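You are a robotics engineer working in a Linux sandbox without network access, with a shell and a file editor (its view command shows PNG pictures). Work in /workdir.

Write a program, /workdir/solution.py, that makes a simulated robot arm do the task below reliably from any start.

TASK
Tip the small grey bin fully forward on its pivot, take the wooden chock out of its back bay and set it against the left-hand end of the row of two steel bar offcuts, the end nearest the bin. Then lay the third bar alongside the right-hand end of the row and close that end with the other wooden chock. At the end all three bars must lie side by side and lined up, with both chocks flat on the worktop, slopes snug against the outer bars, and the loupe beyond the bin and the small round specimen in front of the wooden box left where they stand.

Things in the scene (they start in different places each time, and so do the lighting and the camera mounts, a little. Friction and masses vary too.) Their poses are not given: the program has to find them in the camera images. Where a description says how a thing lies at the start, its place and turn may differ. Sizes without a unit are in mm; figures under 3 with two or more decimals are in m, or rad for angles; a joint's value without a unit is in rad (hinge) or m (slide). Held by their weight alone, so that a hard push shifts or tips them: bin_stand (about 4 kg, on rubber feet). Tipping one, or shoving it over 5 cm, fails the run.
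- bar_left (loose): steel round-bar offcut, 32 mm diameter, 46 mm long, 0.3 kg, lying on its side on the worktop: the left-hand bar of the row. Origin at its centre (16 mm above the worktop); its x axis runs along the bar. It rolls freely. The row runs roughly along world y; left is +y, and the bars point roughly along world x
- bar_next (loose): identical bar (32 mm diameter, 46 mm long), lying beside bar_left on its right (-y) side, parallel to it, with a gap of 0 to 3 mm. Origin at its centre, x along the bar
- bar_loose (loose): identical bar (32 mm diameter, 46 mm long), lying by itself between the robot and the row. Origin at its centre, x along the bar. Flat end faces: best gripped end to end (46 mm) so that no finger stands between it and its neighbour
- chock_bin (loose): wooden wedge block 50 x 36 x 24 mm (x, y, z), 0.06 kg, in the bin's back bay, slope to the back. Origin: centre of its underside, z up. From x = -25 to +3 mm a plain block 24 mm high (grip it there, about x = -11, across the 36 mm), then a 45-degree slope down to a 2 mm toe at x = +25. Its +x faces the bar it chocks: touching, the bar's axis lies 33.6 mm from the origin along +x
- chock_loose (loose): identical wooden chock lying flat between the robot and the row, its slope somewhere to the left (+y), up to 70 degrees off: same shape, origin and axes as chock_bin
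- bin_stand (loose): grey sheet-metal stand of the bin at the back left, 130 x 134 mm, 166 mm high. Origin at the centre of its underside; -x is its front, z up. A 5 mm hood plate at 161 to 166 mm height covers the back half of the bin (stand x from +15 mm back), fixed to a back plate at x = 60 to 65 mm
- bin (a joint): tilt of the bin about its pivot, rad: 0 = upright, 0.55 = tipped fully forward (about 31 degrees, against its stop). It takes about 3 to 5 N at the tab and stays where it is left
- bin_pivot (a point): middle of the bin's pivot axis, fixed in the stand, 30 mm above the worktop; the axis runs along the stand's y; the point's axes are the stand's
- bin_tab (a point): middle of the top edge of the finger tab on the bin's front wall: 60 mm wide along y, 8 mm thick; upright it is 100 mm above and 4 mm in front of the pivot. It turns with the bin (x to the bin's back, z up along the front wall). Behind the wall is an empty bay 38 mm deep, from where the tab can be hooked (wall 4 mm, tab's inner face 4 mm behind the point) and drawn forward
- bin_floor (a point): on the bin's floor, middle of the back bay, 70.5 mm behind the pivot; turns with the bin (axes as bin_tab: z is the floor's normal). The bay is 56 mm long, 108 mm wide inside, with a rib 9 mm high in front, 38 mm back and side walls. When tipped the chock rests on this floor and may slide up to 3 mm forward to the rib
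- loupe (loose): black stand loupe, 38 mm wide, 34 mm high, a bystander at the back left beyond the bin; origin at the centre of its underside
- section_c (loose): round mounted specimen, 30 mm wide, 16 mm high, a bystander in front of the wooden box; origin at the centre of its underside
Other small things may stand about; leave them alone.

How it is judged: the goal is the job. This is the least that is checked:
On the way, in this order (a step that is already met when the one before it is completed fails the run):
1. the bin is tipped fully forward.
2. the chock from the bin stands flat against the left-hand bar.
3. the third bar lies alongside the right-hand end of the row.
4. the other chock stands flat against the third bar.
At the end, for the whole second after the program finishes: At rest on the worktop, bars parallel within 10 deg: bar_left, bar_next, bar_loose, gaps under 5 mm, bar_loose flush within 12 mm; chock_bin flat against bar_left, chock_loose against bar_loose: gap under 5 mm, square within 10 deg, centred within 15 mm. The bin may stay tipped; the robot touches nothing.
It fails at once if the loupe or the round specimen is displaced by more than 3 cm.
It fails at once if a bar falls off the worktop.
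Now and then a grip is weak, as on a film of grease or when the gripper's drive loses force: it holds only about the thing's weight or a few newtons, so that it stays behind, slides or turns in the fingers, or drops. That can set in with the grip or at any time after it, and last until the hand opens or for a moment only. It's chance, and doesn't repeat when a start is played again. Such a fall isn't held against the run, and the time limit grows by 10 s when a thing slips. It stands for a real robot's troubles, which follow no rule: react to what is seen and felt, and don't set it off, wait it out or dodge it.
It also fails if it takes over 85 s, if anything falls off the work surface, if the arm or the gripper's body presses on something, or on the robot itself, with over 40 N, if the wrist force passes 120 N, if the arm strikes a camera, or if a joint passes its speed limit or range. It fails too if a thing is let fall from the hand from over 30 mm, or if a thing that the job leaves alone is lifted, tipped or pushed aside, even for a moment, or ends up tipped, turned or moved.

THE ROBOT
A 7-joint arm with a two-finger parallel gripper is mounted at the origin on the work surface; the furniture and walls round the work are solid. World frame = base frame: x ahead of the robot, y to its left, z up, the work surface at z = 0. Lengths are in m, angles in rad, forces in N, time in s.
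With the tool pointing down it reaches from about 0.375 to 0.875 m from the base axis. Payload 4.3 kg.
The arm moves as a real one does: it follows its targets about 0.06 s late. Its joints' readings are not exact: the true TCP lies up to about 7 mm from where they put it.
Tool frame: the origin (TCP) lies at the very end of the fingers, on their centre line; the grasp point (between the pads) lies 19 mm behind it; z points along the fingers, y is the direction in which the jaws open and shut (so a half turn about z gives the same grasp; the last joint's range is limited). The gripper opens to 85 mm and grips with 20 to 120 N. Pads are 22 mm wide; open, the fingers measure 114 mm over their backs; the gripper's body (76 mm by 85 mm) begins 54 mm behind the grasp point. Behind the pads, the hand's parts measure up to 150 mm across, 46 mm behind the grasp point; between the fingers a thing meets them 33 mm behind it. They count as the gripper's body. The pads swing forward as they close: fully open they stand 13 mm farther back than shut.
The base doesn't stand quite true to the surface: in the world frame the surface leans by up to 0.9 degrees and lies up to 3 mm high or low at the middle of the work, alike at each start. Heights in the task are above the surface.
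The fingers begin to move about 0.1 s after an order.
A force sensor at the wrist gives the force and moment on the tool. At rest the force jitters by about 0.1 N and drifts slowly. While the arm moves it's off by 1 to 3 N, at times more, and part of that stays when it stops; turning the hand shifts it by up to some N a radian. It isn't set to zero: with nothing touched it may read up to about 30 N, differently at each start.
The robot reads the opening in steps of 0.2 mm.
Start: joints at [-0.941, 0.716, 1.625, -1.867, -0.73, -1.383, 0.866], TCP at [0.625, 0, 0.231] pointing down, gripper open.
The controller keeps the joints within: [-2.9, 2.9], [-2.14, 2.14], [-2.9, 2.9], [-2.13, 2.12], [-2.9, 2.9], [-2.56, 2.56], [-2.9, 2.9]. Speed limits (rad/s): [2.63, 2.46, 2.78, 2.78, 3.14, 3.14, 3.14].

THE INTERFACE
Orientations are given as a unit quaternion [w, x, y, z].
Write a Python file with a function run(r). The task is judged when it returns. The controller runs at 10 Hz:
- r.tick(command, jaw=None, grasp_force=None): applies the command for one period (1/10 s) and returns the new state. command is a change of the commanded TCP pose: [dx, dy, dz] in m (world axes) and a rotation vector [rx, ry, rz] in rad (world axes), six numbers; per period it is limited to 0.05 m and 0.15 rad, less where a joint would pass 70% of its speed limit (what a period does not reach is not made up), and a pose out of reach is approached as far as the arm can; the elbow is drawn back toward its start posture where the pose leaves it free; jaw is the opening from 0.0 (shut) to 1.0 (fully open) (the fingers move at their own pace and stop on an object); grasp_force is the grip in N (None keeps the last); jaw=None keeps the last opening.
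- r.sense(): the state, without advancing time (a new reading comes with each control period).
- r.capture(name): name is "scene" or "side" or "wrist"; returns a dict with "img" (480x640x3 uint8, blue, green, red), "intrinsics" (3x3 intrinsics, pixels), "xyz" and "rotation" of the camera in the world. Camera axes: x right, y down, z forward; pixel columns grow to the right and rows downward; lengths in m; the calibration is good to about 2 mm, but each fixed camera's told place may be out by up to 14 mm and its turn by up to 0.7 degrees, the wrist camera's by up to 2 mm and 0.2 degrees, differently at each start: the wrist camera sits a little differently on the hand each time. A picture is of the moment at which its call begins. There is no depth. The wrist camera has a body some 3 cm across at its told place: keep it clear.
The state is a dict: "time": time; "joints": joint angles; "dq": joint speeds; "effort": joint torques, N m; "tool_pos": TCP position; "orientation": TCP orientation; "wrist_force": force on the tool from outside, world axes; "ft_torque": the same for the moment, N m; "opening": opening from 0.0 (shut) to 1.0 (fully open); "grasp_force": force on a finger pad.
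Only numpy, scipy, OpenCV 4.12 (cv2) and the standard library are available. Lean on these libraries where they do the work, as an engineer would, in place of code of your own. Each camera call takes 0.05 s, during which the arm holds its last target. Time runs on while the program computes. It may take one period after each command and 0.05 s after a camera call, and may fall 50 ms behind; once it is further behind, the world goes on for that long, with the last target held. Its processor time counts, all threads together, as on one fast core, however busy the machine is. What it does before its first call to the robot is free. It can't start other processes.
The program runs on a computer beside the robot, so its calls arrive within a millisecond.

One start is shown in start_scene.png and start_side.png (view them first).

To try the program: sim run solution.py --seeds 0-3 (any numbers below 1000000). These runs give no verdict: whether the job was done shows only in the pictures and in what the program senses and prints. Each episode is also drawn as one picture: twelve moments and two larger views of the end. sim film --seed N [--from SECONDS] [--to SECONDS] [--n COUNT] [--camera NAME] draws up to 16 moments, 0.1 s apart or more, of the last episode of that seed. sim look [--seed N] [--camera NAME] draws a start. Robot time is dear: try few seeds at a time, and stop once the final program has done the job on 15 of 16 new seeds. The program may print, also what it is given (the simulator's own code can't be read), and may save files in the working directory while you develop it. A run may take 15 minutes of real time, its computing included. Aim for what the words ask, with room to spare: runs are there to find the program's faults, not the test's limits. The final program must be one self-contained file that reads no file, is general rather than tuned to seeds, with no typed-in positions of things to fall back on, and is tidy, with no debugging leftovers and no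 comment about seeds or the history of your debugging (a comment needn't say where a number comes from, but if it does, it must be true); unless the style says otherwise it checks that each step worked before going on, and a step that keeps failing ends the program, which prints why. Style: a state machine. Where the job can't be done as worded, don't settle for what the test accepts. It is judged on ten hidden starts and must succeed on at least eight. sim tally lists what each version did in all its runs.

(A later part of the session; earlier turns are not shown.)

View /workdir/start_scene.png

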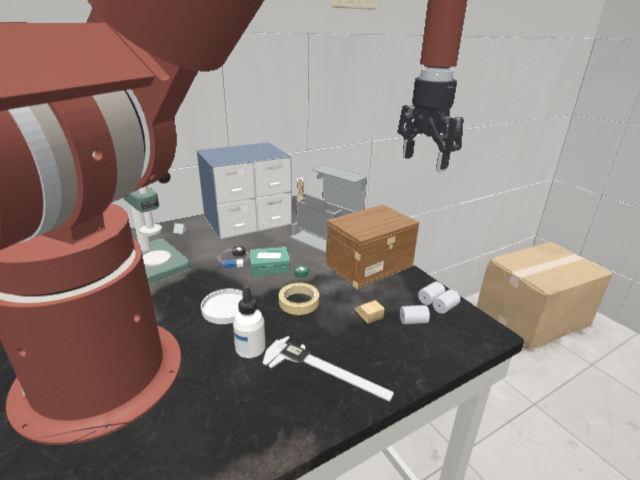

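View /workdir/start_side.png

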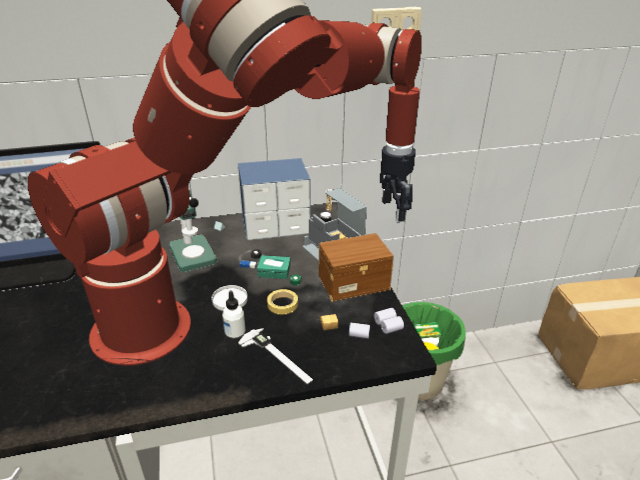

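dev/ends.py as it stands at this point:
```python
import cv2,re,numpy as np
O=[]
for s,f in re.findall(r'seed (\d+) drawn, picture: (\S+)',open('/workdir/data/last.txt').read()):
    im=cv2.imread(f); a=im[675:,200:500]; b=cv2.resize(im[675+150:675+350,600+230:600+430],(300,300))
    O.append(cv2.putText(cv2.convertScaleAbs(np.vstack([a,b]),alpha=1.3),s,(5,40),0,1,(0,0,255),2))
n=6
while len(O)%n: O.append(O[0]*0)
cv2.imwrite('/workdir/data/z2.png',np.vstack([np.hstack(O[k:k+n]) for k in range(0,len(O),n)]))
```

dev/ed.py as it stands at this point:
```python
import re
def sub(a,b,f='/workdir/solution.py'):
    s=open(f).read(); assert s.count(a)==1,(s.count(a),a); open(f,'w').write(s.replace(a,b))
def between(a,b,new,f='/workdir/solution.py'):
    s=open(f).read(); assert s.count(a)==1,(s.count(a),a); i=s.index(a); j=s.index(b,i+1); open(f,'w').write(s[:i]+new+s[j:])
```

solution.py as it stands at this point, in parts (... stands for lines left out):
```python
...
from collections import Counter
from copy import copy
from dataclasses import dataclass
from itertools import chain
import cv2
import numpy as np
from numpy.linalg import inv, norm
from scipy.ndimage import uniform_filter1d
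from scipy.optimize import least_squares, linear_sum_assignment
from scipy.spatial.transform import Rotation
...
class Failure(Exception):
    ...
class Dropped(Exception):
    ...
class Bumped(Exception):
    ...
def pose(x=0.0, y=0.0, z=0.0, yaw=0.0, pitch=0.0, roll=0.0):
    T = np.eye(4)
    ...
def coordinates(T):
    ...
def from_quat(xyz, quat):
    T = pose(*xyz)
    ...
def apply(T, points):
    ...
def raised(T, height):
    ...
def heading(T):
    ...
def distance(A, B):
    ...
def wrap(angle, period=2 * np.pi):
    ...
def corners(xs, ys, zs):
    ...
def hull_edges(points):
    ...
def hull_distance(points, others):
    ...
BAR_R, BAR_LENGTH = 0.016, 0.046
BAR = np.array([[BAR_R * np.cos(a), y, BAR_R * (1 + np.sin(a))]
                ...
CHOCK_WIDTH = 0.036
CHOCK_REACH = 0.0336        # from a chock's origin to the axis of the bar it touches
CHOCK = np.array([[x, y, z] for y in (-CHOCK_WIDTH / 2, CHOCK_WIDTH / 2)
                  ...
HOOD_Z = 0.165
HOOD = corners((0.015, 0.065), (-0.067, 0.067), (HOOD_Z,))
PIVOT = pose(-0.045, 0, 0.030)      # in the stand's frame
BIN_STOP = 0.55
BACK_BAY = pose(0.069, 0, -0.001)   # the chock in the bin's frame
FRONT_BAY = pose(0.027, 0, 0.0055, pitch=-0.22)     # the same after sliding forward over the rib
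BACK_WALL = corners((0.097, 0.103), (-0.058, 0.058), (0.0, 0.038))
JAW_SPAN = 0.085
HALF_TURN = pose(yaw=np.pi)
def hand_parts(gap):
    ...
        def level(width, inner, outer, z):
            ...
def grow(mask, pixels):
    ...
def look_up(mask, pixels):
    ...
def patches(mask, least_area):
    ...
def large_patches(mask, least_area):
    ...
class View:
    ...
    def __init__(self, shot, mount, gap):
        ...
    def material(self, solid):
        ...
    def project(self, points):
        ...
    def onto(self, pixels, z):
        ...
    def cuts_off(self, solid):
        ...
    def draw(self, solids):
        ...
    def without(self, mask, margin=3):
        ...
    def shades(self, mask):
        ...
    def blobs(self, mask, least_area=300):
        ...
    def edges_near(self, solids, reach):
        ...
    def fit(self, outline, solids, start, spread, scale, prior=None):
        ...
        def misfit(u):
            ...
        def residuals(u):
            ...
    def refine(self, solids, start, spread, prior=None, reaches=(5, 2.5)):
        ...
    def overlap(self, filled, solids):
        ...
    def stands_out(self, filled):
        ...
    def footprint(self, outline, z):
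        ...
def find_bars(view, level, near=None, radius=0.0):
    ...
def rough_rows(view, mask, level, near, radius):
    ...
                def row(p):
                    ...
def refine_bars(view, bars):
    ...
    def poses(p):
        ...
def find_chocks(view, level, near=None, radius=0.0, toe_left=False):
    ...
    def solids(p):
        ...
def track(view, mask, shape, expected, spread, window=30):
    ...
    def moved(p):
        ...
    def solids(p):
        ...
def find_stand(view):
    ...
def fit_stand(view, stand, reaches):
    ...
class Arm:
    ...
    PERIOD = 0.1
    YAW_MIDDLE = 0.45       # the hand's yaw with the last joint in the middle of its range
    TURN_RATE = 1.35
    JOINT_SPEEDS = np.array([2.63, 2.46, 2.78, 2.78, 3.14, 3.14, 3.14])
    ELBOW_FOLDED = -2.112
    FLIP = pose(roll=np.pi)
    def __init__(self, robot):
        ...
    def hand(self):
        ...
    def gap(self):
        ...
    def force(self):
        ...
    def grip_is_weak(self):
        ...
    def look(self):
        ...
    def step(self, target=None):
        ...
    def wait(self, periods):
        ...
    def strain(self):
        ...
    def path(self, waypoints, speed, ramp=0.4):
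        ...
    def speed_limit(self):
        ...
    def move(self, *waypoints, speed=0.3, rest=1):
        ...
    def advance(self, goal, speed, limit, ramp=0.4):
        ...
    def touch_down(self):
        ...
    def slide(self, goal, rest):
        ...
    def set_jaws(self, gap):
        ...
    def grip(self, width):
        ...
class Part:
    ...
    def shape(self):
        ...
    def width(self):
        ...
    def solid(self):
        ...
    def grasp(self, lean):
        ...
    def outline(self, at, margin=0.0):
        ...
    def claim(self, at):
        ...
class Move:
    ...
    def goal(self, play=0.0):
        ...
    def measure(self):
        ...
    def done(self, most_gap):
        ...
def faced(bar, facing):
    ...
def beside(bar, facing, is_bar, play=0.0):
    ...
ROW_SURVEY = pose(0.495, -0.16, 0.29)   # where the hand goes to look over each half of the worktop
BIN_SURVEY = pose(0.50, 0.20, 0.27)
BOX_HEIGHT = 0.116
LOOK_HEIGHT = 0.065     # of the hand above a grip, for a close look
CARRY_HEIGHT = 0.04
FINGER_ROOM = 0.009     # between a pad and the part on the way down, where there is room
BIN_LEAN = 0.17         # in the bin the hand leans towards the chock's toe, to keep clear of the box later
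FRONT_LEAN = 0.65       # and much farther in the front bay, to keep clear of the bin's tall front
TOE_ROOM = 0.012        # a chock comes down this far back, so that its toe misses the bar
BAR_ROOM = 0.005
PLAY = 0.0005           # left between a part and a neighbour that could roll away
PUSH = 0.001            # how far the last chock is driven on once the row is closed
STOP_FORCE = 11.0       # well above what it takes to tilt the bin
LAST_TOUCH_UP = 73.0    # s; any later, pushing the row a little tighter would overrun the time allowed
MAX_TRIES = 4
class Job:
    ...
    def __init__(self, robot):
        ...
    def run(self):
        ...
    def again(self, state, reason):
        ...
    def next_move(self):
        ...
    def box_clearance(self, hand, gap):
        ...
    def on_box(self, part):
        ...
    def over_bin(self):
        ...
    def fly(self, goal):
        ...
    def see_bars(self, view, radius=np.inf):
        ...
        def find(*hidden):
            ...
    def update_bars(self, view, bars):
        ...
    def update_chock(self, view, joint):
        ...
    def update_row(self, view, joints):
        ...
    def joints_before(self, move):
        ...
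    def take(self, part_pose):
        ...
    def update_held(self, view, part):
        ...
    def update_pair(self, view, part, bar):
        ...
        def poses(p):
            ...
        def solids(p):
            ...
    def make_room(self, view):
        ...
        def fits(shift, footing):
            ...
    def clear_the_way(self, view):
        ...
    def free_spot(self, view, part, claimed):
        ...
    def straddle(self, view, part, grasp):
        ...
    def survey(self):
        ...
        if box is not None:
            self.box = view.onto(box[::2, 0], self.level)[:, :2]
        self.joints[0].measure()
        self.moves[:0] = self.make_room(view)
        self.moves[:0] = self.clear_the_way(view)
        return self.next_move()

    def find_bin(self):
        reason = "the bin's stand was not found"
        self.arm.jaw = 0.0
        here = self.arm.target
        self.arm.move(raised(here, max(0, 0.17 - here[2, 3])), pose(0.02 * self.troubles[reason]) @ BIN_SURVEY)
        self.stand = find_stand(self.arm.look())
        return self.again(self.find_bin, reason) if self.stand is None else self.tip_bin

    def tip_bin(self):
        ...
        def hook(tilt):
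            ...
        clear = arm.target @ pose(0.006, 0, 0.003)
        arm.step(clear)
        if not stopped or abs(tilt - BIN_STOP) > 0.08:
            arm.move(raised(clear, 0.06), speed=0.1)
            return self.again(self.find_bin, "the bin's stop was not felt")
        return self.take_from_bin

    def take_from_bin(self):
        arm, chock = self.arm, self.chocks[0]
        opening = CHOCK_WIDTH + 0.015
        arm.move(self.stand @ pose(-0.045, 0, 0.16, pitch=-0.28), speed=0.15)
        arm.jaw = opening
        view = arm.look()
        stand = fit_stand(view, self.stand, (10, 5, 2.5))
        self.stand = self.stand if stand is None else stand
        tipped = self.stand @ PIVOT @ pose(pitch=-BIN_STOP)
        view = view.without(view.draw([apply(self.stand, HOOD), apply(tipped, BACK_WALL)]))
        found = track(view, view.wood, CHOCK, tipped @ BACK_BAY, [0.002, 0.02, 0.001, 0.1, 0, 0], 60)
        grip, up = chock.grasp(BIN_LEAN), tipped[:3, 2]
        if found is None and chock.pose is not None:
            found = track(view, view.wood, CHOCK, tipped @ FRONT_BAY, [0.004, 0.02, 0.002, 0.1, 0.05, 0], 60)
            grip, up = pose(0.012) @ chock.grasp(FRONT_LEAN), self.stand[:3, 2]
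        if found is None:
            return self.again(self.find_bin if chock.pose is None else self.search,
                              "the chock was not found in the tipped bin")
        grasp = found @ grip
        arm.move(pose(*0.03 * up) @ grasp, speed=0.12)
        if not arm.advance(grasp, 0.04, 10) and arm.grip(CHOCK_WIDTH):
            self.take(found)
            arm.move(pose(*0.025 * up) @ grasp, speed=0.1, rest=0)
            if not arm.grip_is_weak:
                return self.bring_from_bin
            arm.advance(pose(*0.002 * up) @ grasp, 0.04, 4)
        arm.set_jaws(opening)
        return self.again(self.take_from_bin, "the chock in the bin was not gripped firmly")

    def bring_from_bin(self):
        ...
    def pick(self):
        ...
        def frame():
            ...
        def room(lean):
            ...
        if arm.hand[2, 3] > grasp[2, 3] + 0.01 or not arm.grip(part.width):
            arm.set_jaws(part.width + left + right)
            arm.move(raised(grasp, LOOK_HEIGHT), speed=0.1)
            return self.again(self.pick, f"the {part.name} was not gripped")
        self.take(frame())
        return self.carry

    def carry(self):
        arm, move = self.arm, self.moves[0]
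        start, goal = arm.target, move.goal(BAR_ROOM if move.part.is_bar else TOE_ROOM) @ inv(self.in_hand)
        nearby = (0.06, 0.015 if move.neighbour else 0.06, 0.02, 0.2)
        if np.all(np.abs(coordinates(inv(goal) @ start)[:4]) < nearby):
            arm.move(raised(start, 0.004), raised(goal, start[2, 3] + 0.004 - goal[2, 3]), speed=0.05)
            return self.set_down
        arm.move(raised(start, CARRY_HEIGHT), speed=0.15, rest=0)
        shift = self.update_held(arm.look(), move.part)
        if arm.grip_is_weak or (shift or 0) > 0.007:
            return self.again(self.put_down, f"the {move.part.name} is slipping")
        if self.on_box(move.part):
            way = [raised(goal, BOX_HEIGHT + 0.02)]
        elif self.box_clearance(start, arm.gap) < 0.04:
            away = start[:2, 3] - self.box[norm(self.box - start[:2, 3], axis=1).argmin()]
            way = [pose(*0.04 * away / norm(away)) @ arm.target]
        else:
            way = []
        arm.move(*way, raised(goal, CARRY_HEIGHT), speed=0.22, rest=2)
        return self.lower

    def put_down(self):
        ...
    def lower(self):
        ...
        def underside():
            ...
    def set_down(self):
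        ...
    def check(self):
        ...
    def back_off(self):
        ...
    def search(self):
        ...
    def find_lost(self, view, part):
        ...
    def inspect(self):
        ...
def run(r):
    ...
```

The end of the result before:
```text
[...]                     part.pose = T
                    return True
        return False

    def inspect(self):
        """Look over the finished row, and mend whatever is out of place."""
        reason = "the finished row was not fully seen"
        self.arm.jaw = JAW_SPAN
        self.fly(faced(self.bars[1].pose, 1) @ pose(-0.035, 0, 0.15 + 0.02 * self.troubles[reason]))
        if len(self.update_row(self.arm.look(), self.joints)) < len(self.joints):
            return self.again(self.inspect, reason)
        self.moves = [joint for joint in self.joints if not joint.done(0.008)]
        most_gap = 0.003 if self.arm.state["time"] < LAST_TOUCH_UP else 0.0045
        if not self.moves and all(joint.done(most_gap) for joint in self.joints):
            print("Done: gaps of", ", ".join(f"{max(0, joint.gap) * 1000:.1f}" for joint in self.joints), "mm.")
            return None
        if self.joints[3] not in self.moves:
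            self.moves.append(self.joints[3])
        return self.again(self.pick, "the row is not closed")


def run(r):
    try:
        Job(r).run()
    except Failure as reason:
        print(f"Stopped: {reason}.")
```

```bash
cd /workdir && sim run solution.py --seeds 400-407 > data/last.txt; cp data/last.txt data/f3.txt; grep -E "^seed|peaks|again|Done|Stopped|Error|Trace|File" data/last.txt | grep -v drawn | sed 's/(forces smoothed.*limit)//'; cd dev; python3 ends.py
```

View /workdir/data/z2.png

```text
seed 400: ran (65.4 s)
  peaks : {'wrist_N': 29.26, 'joint_speed': 0.69}
    Done: gaps of 0.7, 0.0, 0.3, 0.8 mm.
seed 401: ran (56.65 s)
  peaks : {'wrist_N': 50.67, 'joint_speed': 0.52}
    Done: gaps of 0.0, 0.6, 0.6, 0.2 mm.
seed 402: ran (49.65 s)
  peaks : {'wrist_N': 26.37, 'joint_speed': 0.48}
    Done: gaps of 0.0, 0.2, 0.1, 0.4 mm.
seed 403: ran (38.15 s)
  peaks : {'wrist_N': 21.35, 'joint_speed': 0.62}
             the chock in the bin was not gripped firmly; trying again
             the chock was not found in the tipped bin; trying again
             the chock was not found in the tipped bin; trying again
             the chock was not found in the tipped bin; trying again
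    Stopped: the chock was not found in the tipped bin.
seed 404: ran (51.78 s, 0.12 s of it while the program computed)
  peaks : {'wrist_N': 39.49, 'joint_speed': 0.47}
    Done: gaps of 0.8, 0.4, 0.0, 0.8 mm.
seed 405: ran (51.25 s, 0.3 s of it while the program computed)
  peaks : {'wrist_N': 33.38, 'joint_speed': 0.45}
    Done: gaps of 0.0, 0.5, 0.1, 2.1 mm.
seed 406: ran (49.13 s, 0.07 s of it while the program computed)
  peaks : {'wrist_N': 65.46, 'joint_speed': 0.51}
    Done: gaps of 0.0, 0.2, 0.3, 1.6 mm.
seed 407: ran (72.48 s, 0.23 s of it while the program computed)
  peaks : {'wrist_N': 33.74, 'joint_speed': 0.4}
             the left-hand bar is not in its place; trying again
    Done: gaps of 0.1, 0.5, 0.0, 0.6 mm.
```

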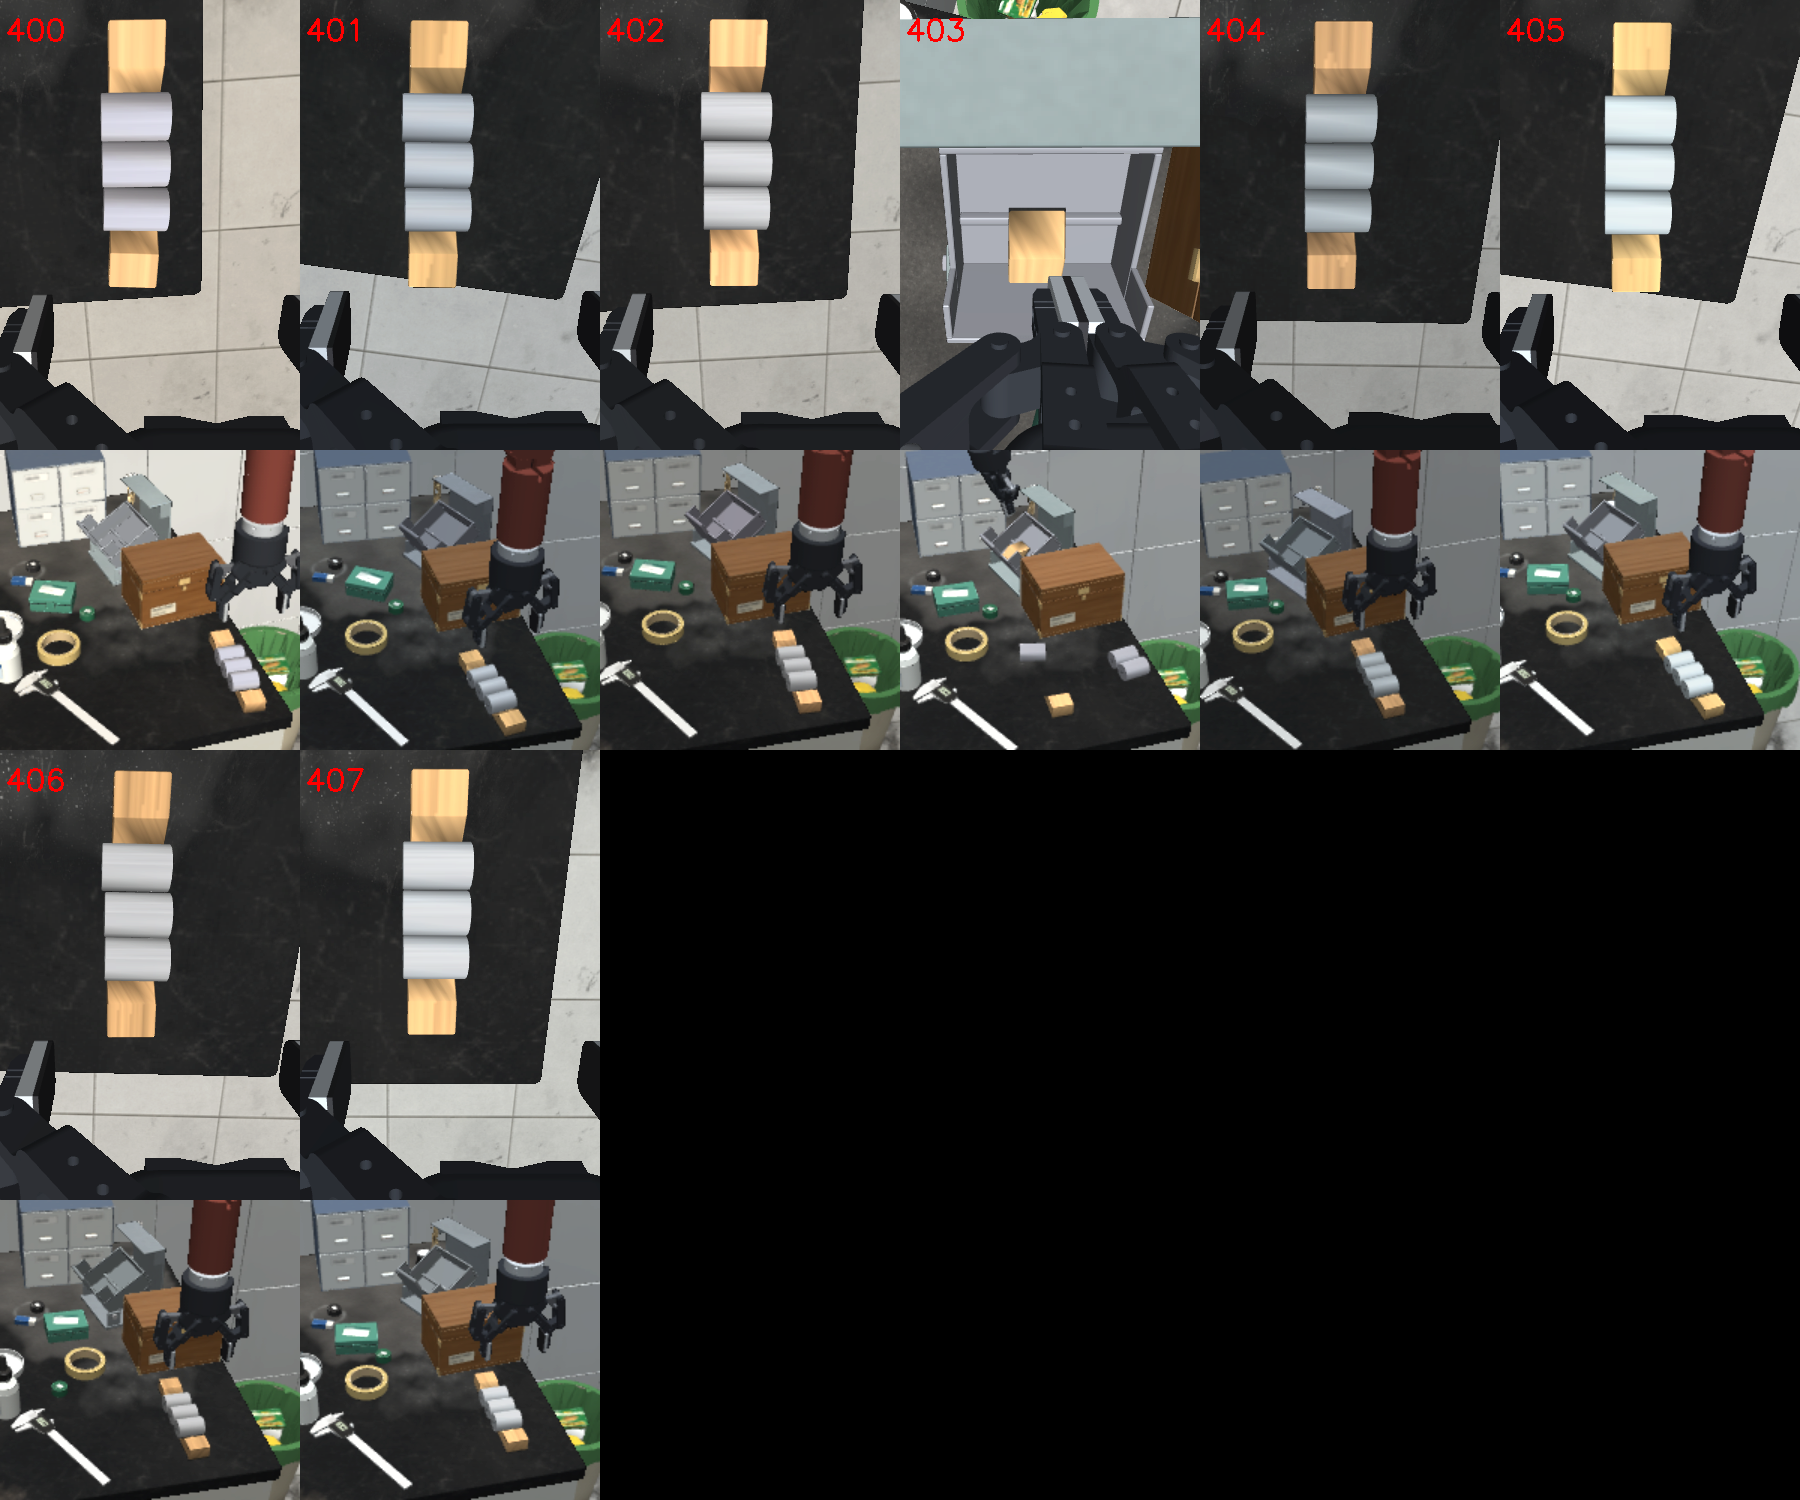

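```bash
cd /workdir && grep -A12 "seed 403: ran" data/f3.txt; grep -A22 "seed 407: ran" data/f3.txt; sim film --seed 403 --from 12.4 --to 15.4 --n 16 --camera wrist
```

```text
seed 403: ran (38.15 s)
  peaks (forces smoothed over 0.04 s; joint_speed as a share of its limit): {'wrist_N': 21.35, 'joint_speed': 0.62}
  printed:
      0.0 s  survey
      1.2 s  find_bin
      4.1 s  tip_bin
      9.2 s  take_from_bin
             the chock in the bin was not gripped firmly; trying again
     15.0 s  take_from_bin
             the chock was not found in the tipped bin; trying again
     16.6 s  find_bin
     17.4 s  tip_bin
     22.2 s  take_from_bin
seed 407: ran (72.48 s, 0.23 s of it while the program computed)
  peaks (forces smoothed over 0.04 s; joint_speed as a share of its limit): {'wrist_N': 33.74, 'joint_speed': 0.4}
  printed:
      0.0 s  survey
      1.2 s  pick
      6.0 s  carry
      7.3 s  set_down
      9.2 s  check
      9.2 s  pick
     12.9 s  carry
     14.2 s  set_down
     17.5 s  check
             the left-hand bar is not in its place; trying again
     17.5 s  pick
     20.3 s  carry
     20.8 s  set_down
     24.2 s  check
     24.2 s  find_bin
     26.2 s  tip_bin
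     31.1 s  take_from_bin
     35.8 s  bring_from_bin
     39.5 s  lower
     40.5 s  set_down
picture: /workdir/pics/part_3_403.png
```

View /workdir/pics/part_3_403.png

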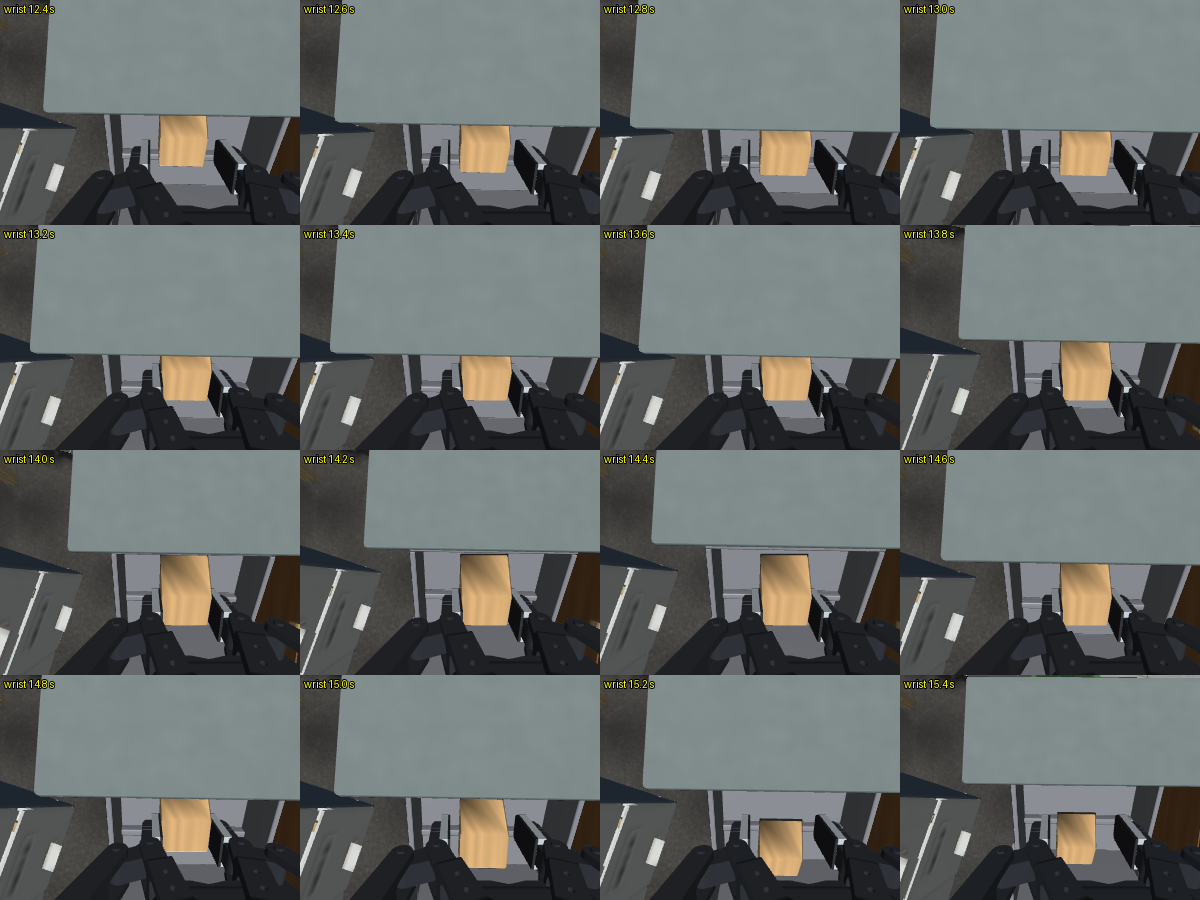

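```bash
cd /workdir/dev && python3 - <<'E'
from ed import *
sub("if found is None and chock.pose is not None:","if found is None:")
sub('''            arm.advance(pose(*0.002 * up) @ grasp, 0.04, 4)
''','''            behind_rib = found @ pose(0.003) @ grip
            arm.move(pose(*0.02 * up) @ behind_rib, speed=0.05)
            arm.advance(pose(*0.002 * up) @ behind_rib, 0.03, 4)
''')
sub('''    def take_from_bin(self):
''','''    def take_from_bin(self):
        """Find the chock in the tipped bin, grip it and lift it; put it back if the grip feels weak."""
''')
sub('''    def find_bin(self):
''','''    def find_bin(self):
        """Find the bin's stand from above."""
''')
sub('''    def carry(self):
''','''    def carry(self):
        """Take the held part to its goal: just clear of the worktop if that is near, else well above it."""
''')
E
cd ..; cat solution.py dev/wrap.py > dev/t.py; cat >> dev/t.py <<'E'

_w=Arm.grip_is_weak.fget; _c=[0]
def _weak(s):
    _c[0]+=1; return _c[0]==2 or _w(s)
Arm.grip_is_weak=property(_weak)
def _b(s): print('lean in hand',coordinates(s.in_hand)[4])
Job.bring_from_bin=_b
E
sim run dev/t.py --seeds 403,2 | grep -v refine
```

```text
seed 403: ran (22.46 s, 0.06 s of it while the program computed)
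  peaks (forces smoothed over 0.04 s; joint_speed as a share of its limit): {'wrist_N': 19.58, 'joint_speed': 0.39}
  printed:
    TAG 01768
      0.1 s  survey
      1.3 s  find_bin
      4.2 s  tip_bin
      9.4 s  take_from_bin
             the chock in the bin was not gripped firmly; trying again
     16.0 s  take_from_bin
     21.2 s  _b
    lean in hand -0.1695136633907648
seed 2: ran (22.17 s, 0.17 s of it while the program computed)
  peaks (forces smoothed over 0.04 s; joint_speed as a share of its limit): {'wrist_N': 15.24, 'joint_speed': 0.43}
  printed:
    TAG 03327
      0.1 s  survey
      1.3 s  find_bin
      4.3 s  tip_bin
      9.0 s  take_from_bin
             the chock in the bin was not gripped firmly; trying again
     15.6 s  take_from_bin
     20.9 s  _b
    lean in hand -0.16958147940119073
seed 2 drawn, picture: /workdir/pics/film_117_2.png
seed 403 drawn, picture: /workdir/pics/film_117_403.png
2 run
```

```bash
cd /workdir && md5sum solution.py; sim run solution.py --seeds 500-507 > data/last.txt; cp data/last.txt data/f4.txt; grep -E "^seed|peaks|again|Done|Stopped|Error|Trace|File" data/last.txt | grep -v drawn | sed 's/(forces smoothed.*limit)//'; cd dev; python3 ends.py
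```

View /workdir/data/z2.png

```text
8bb4570512cb76961a2e6e771ba3957e  solution.py
seed 500: ran (66.26 s, 0.06 s of it while the program computed)
  peaks : {'wrist_N': 71.22, 'joint_speed': 0.45}
    Done: gaps of 0.3, 0.6, 0.0, 0.9 mm.
seed 501: ran (63.6 s)
  peaks : {'wrist_N': 28.68, 'joint_speed': 0.62}
    Done: gaps of 0.3, 0.1, 0.0, 0.5 mm.
seed 502: ran (64.5 s)
  peaks : {'wrist_N': 29.8, 'joint_speed': 0.55}
    Done: gaps of 0.0, 0.1, 0.0, 0.7 mm.
seed 503: ran (49.61 s, 0.06 s of it while the program computed)
  peaks : {'wrist_N': 23.25, 'joint_speed': 0.68}
    Done: gaps of 0.0, 0.4, 0.3, 0.9 mm.
seed 504: ran (49.55 s)
  peaks : {'wrist_N': 33.35, 'joint_speed': 0.61}
    Done: gaps of 0.3, 0.4, 0.4, 0.6 mm.
seed 505: ran (50.35 s)
  peaks : {'wrist_N': 20.04, 'joint_speed': 0.61}
    Done: gaps of 0.0, 0.5, 0.0, 0.9 mm.
seed 506: ran (53.05 s)
  peaks : {'wrist_N': 33.15, 'joint_speed': 0.57}
    Done: gaps of 0.4, 0.2, 0.2, 0.4 mm.
seed 507: ran (48.85 s)
  peaks : {'wrist_N': 37.72, 'joint_speed': 0.5}
    Done: gaps of 0.3, 0.5, 0.4, 0.4 mm.
```

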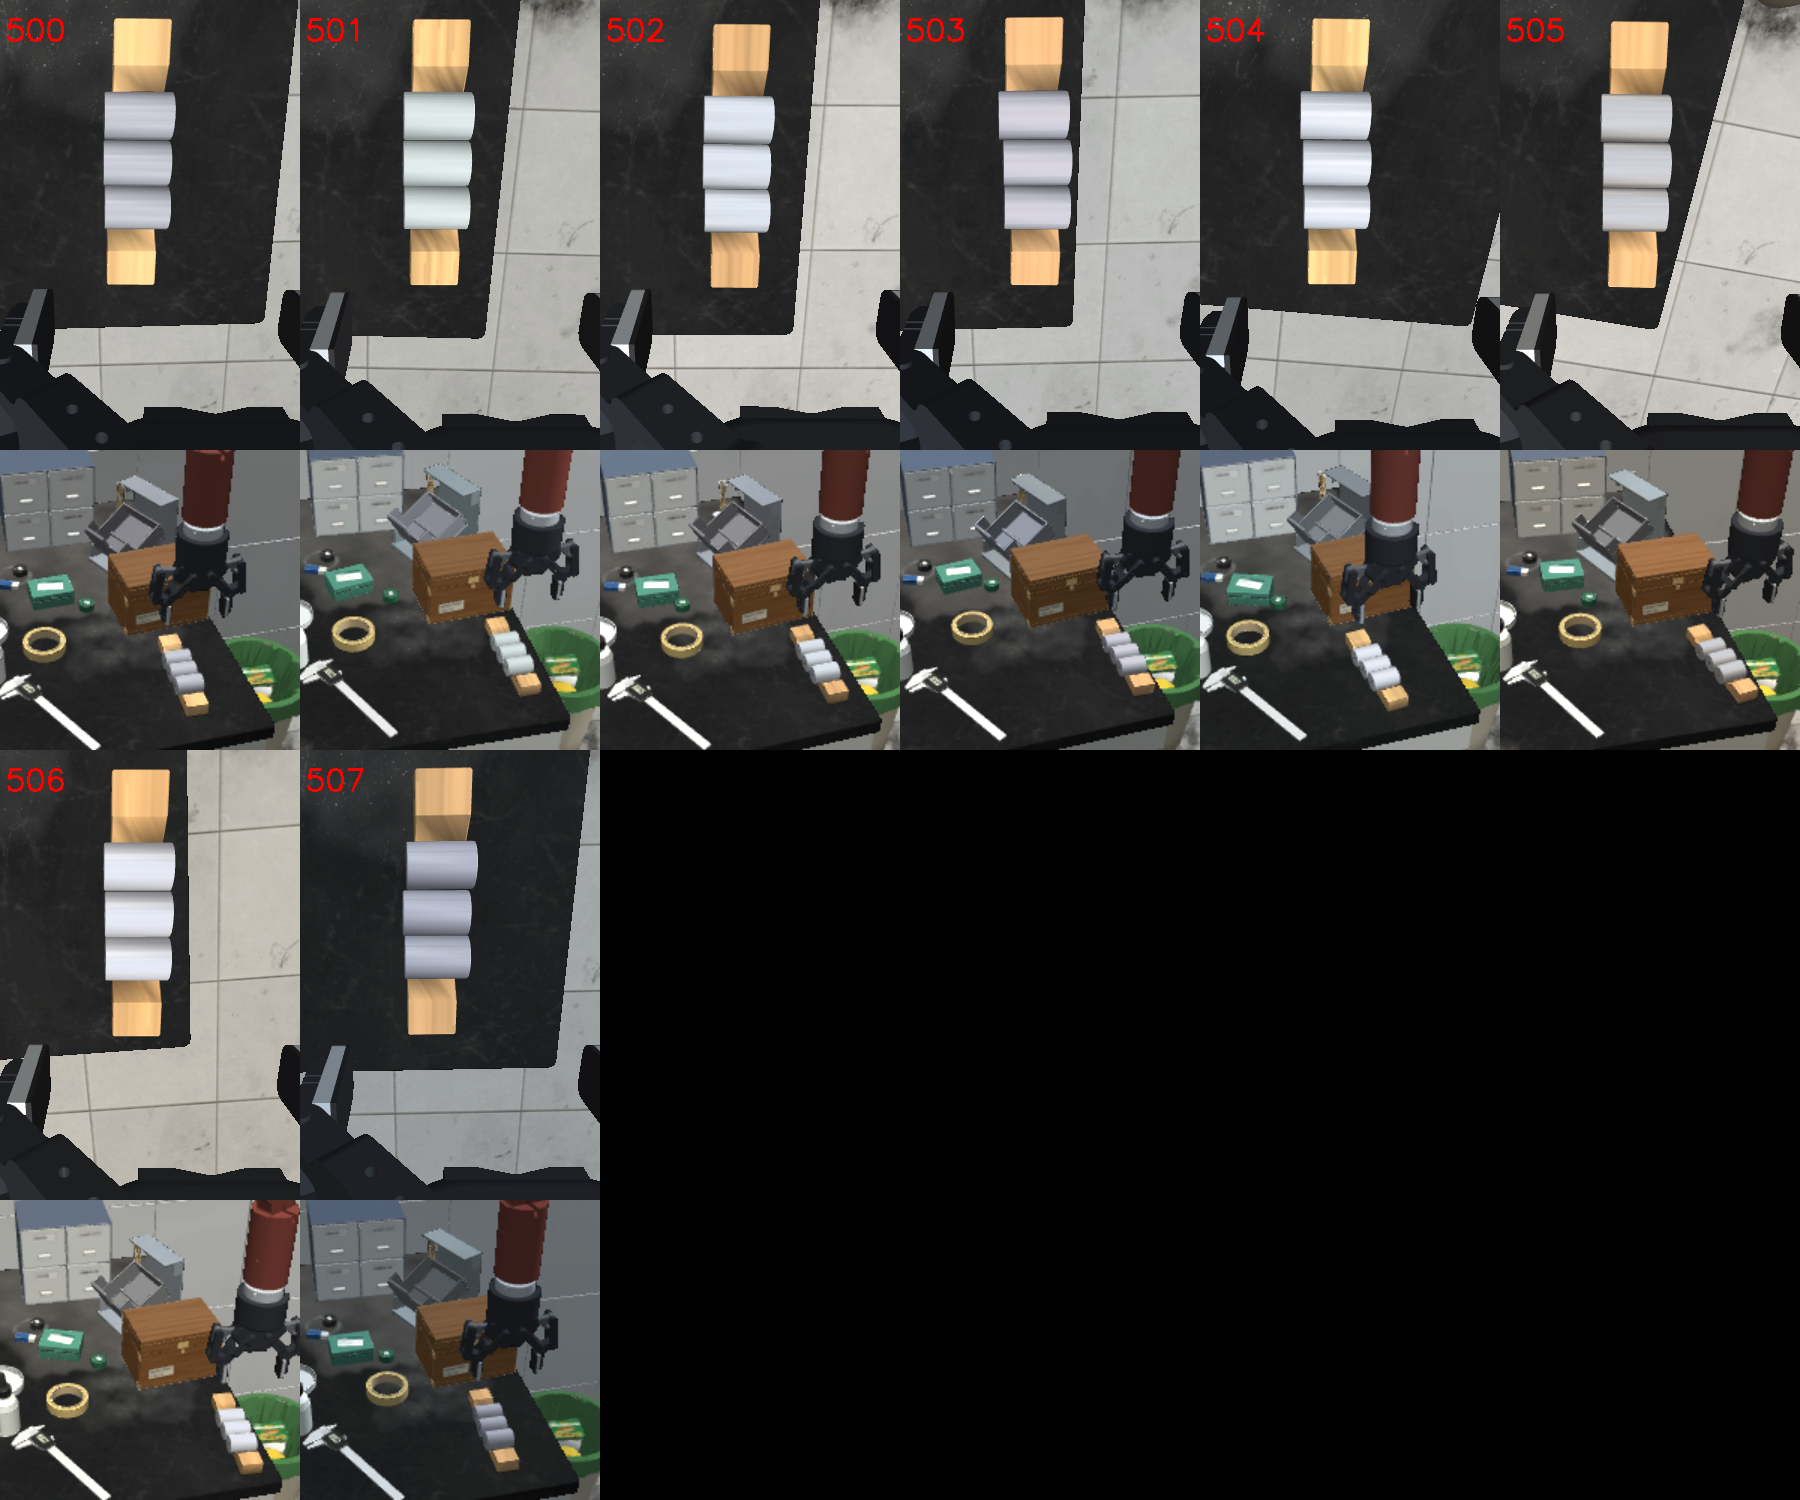

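```bash
cd /workdir && sim run solution.py --seeds 508-515 > data/last.txt; cp data/last.txt data/f5.txt; grep -E "^seed|peaks|again|Done|Stopped|Error|Trace|File" data/last.txt | grep -v drawn | sed 's/(forces smoothed.*limit)//'; cat data/f4.txt data/f5.txt | awk '/^seed.*ran/{s=$2;n=0;b=0} /find_bin/{if(!b)print s,"moves before bin:",n;b=1} / check/{n++}'; sim tally | tail -12; md5sum solution.py; cd dev; python3 ends.py
```

View /workdir/data/z2.png

```text
seed 508: ran (66.72 s, 0.12 s of it while the program computed)
  peaks : {'wrist_N': 60.43, 'joint_speed': 0.52}
    Done: gaps of 0.5, 0.1, 0.4, 0.9 mm.
seed 509: ran (48.15 s)
  peaks : {'wrist_N': 50.85, 'joint_speed': 0.55}
    Done: gaps of 0.0, 0.3, 0.0, 0.7 mm.
seed 510: ran (64.3 s)
  peaks : {'wrist_N': 33.35, 'joint_speed': 0.45}
    Done: gaps of 0.4, 0.4, 0.1, 0.5 mm.
seed 511: ran (48.75 s)
  peaks : {'wrist_N': 27.88, 'joint_speed': 0.69}
    Done: gaps of 0.7, 0.3, 0.0, 0.7 mm.
seed 512: ran (49.93 s, 0.07 s of it while the program computed)
  peaks : {'wrist_N': 31.43, 'joint_speed': 0.53}
    Done: gaps of 0.5, 0.4, 0.0, 0.7 mm.
seed 513: ran (65.31 s, 0.11 s of it while the program computed)
  peaks : {'wrist_N': 35.54, 'joint_speed': 0.46}
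    Done: gaps of 0.5, 0.3, 0.0, 0.5 mm.
seed 514: ran (50.25 s)
  peaks : {'wrist_N': 25.77, 'joint_speed': 0.62}
    Done: gaps of 0.1, 0.4, 0.0, 0.8 mm.
seed 515: ran (49.35 s)
  peaks : {'wrist_N': 31.65, 'joint_speed': 0.55}
    Done: gaps of 0.3, 0.3, 0.0, 0.6 mm.
500: moves before bin: 2
501: moves before bin: 2
502: moves before bin: 2
503: moves before bin: 0
504: moves before bin: 0
505: moves before bin: 0
506: moves before bin: 0
507: moves before bin: 0
508: moves before bin: 2
509: moves before bin: 0
510: moves before bin: 2
511: moves before bin: 0
512: moves before bin: 0
513: moves before bin: 2
514: moves before bin: 0
515: moves before bin: 0
version 10, dev/t.py: 6 runs, on seeds 2-3,5-6,8,10; peak wrist force 37 N, highest fall 38 mm, largest shift of a thing to be left alone 0 mm
version 11, dev/t.py: 4 runs, on seeds 2,6,8,10; peak wrist force 34 N, highest fall 38 mm, largest shift of a thing to be left alone 0 mm
version 12, dev/t.py: 2 runs, on seeds 2,10; peak wrist force 45 N, highest fall 38 mm, largest shift of a thing to be left alone 0 mm
version 13, solution.py: 8 runs, on seeds 100-107; peak wrist force 32 N, highest fall 0 mm, largest shift of a thing to be left alone 0 mm
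version 14, dev/t.py: 1 runs, on seeds 106; peak wrist force 2 N, highest fall 0 mm, largest shift of a thing to be left alone 0 mm
version 15, solution.py: 8 runs, on seeds 200-207; peak wrist force 131 N, highest fall 1 mm, largest shift of a thing to be left alone 0 mm
version 16, dev/t.py: 41 runs, on seeds 202,300-339; peak wrist force 1 N, highest fall 0 mm, largest shift of a thing to be left alone 0 mm
version 17, dev/t.py: 5 runs, on seeds 202,307,321,337-338; peak wrist force 56 N, highest fall 1 mm, largest shift of a thing to be left alone 0 mm
version 18, dev/t.py: 2 runs, on seeds 321,338; peak wrist force 54 N, highest fall 0 mm, largest shift of a thing to be left alone 0 mm
version 19, solution.py: 8 runs, on seeds 400-407; peak wrist force 66 N, highest fall 2 mm, largest shift of a thing to be left alone 0 mm
version 20, dev/t.py: 2 runs, on seeds 2,403; peak wrist force 20 N, highest fall 1 mm, largest shift of a thing to be left alone 0 mm
version 21, solution.py as it stands: 16 runs, on seeds 500-515; peak wrist force 71 N, highest fall 0 mm, largest shift of a thing to be left alone 0 mm
8bb4570512cb76961a2e6e771ba3957e  solution.py
```

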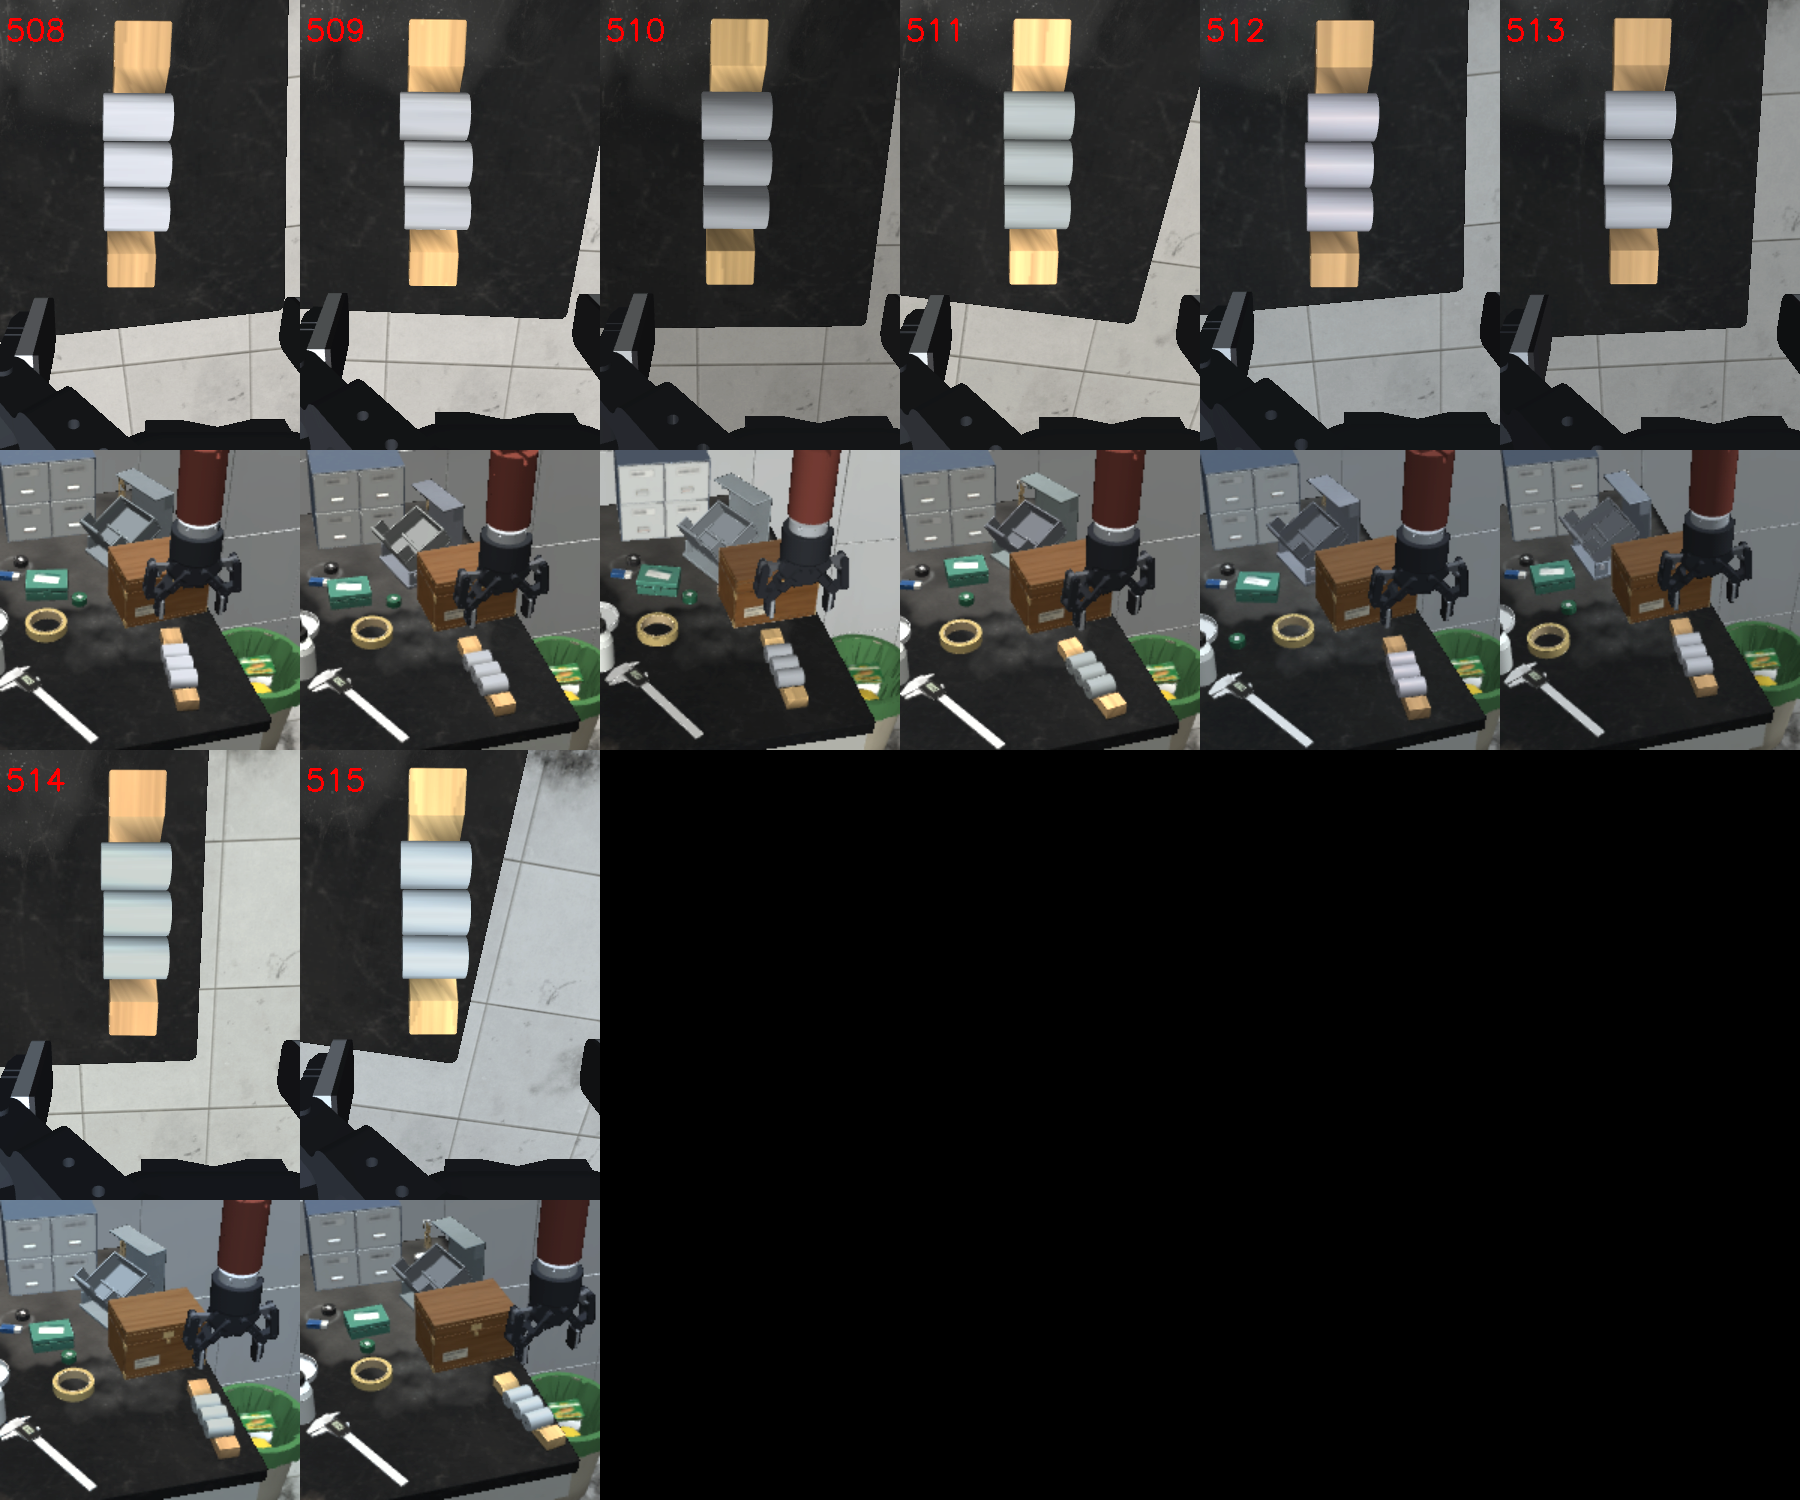

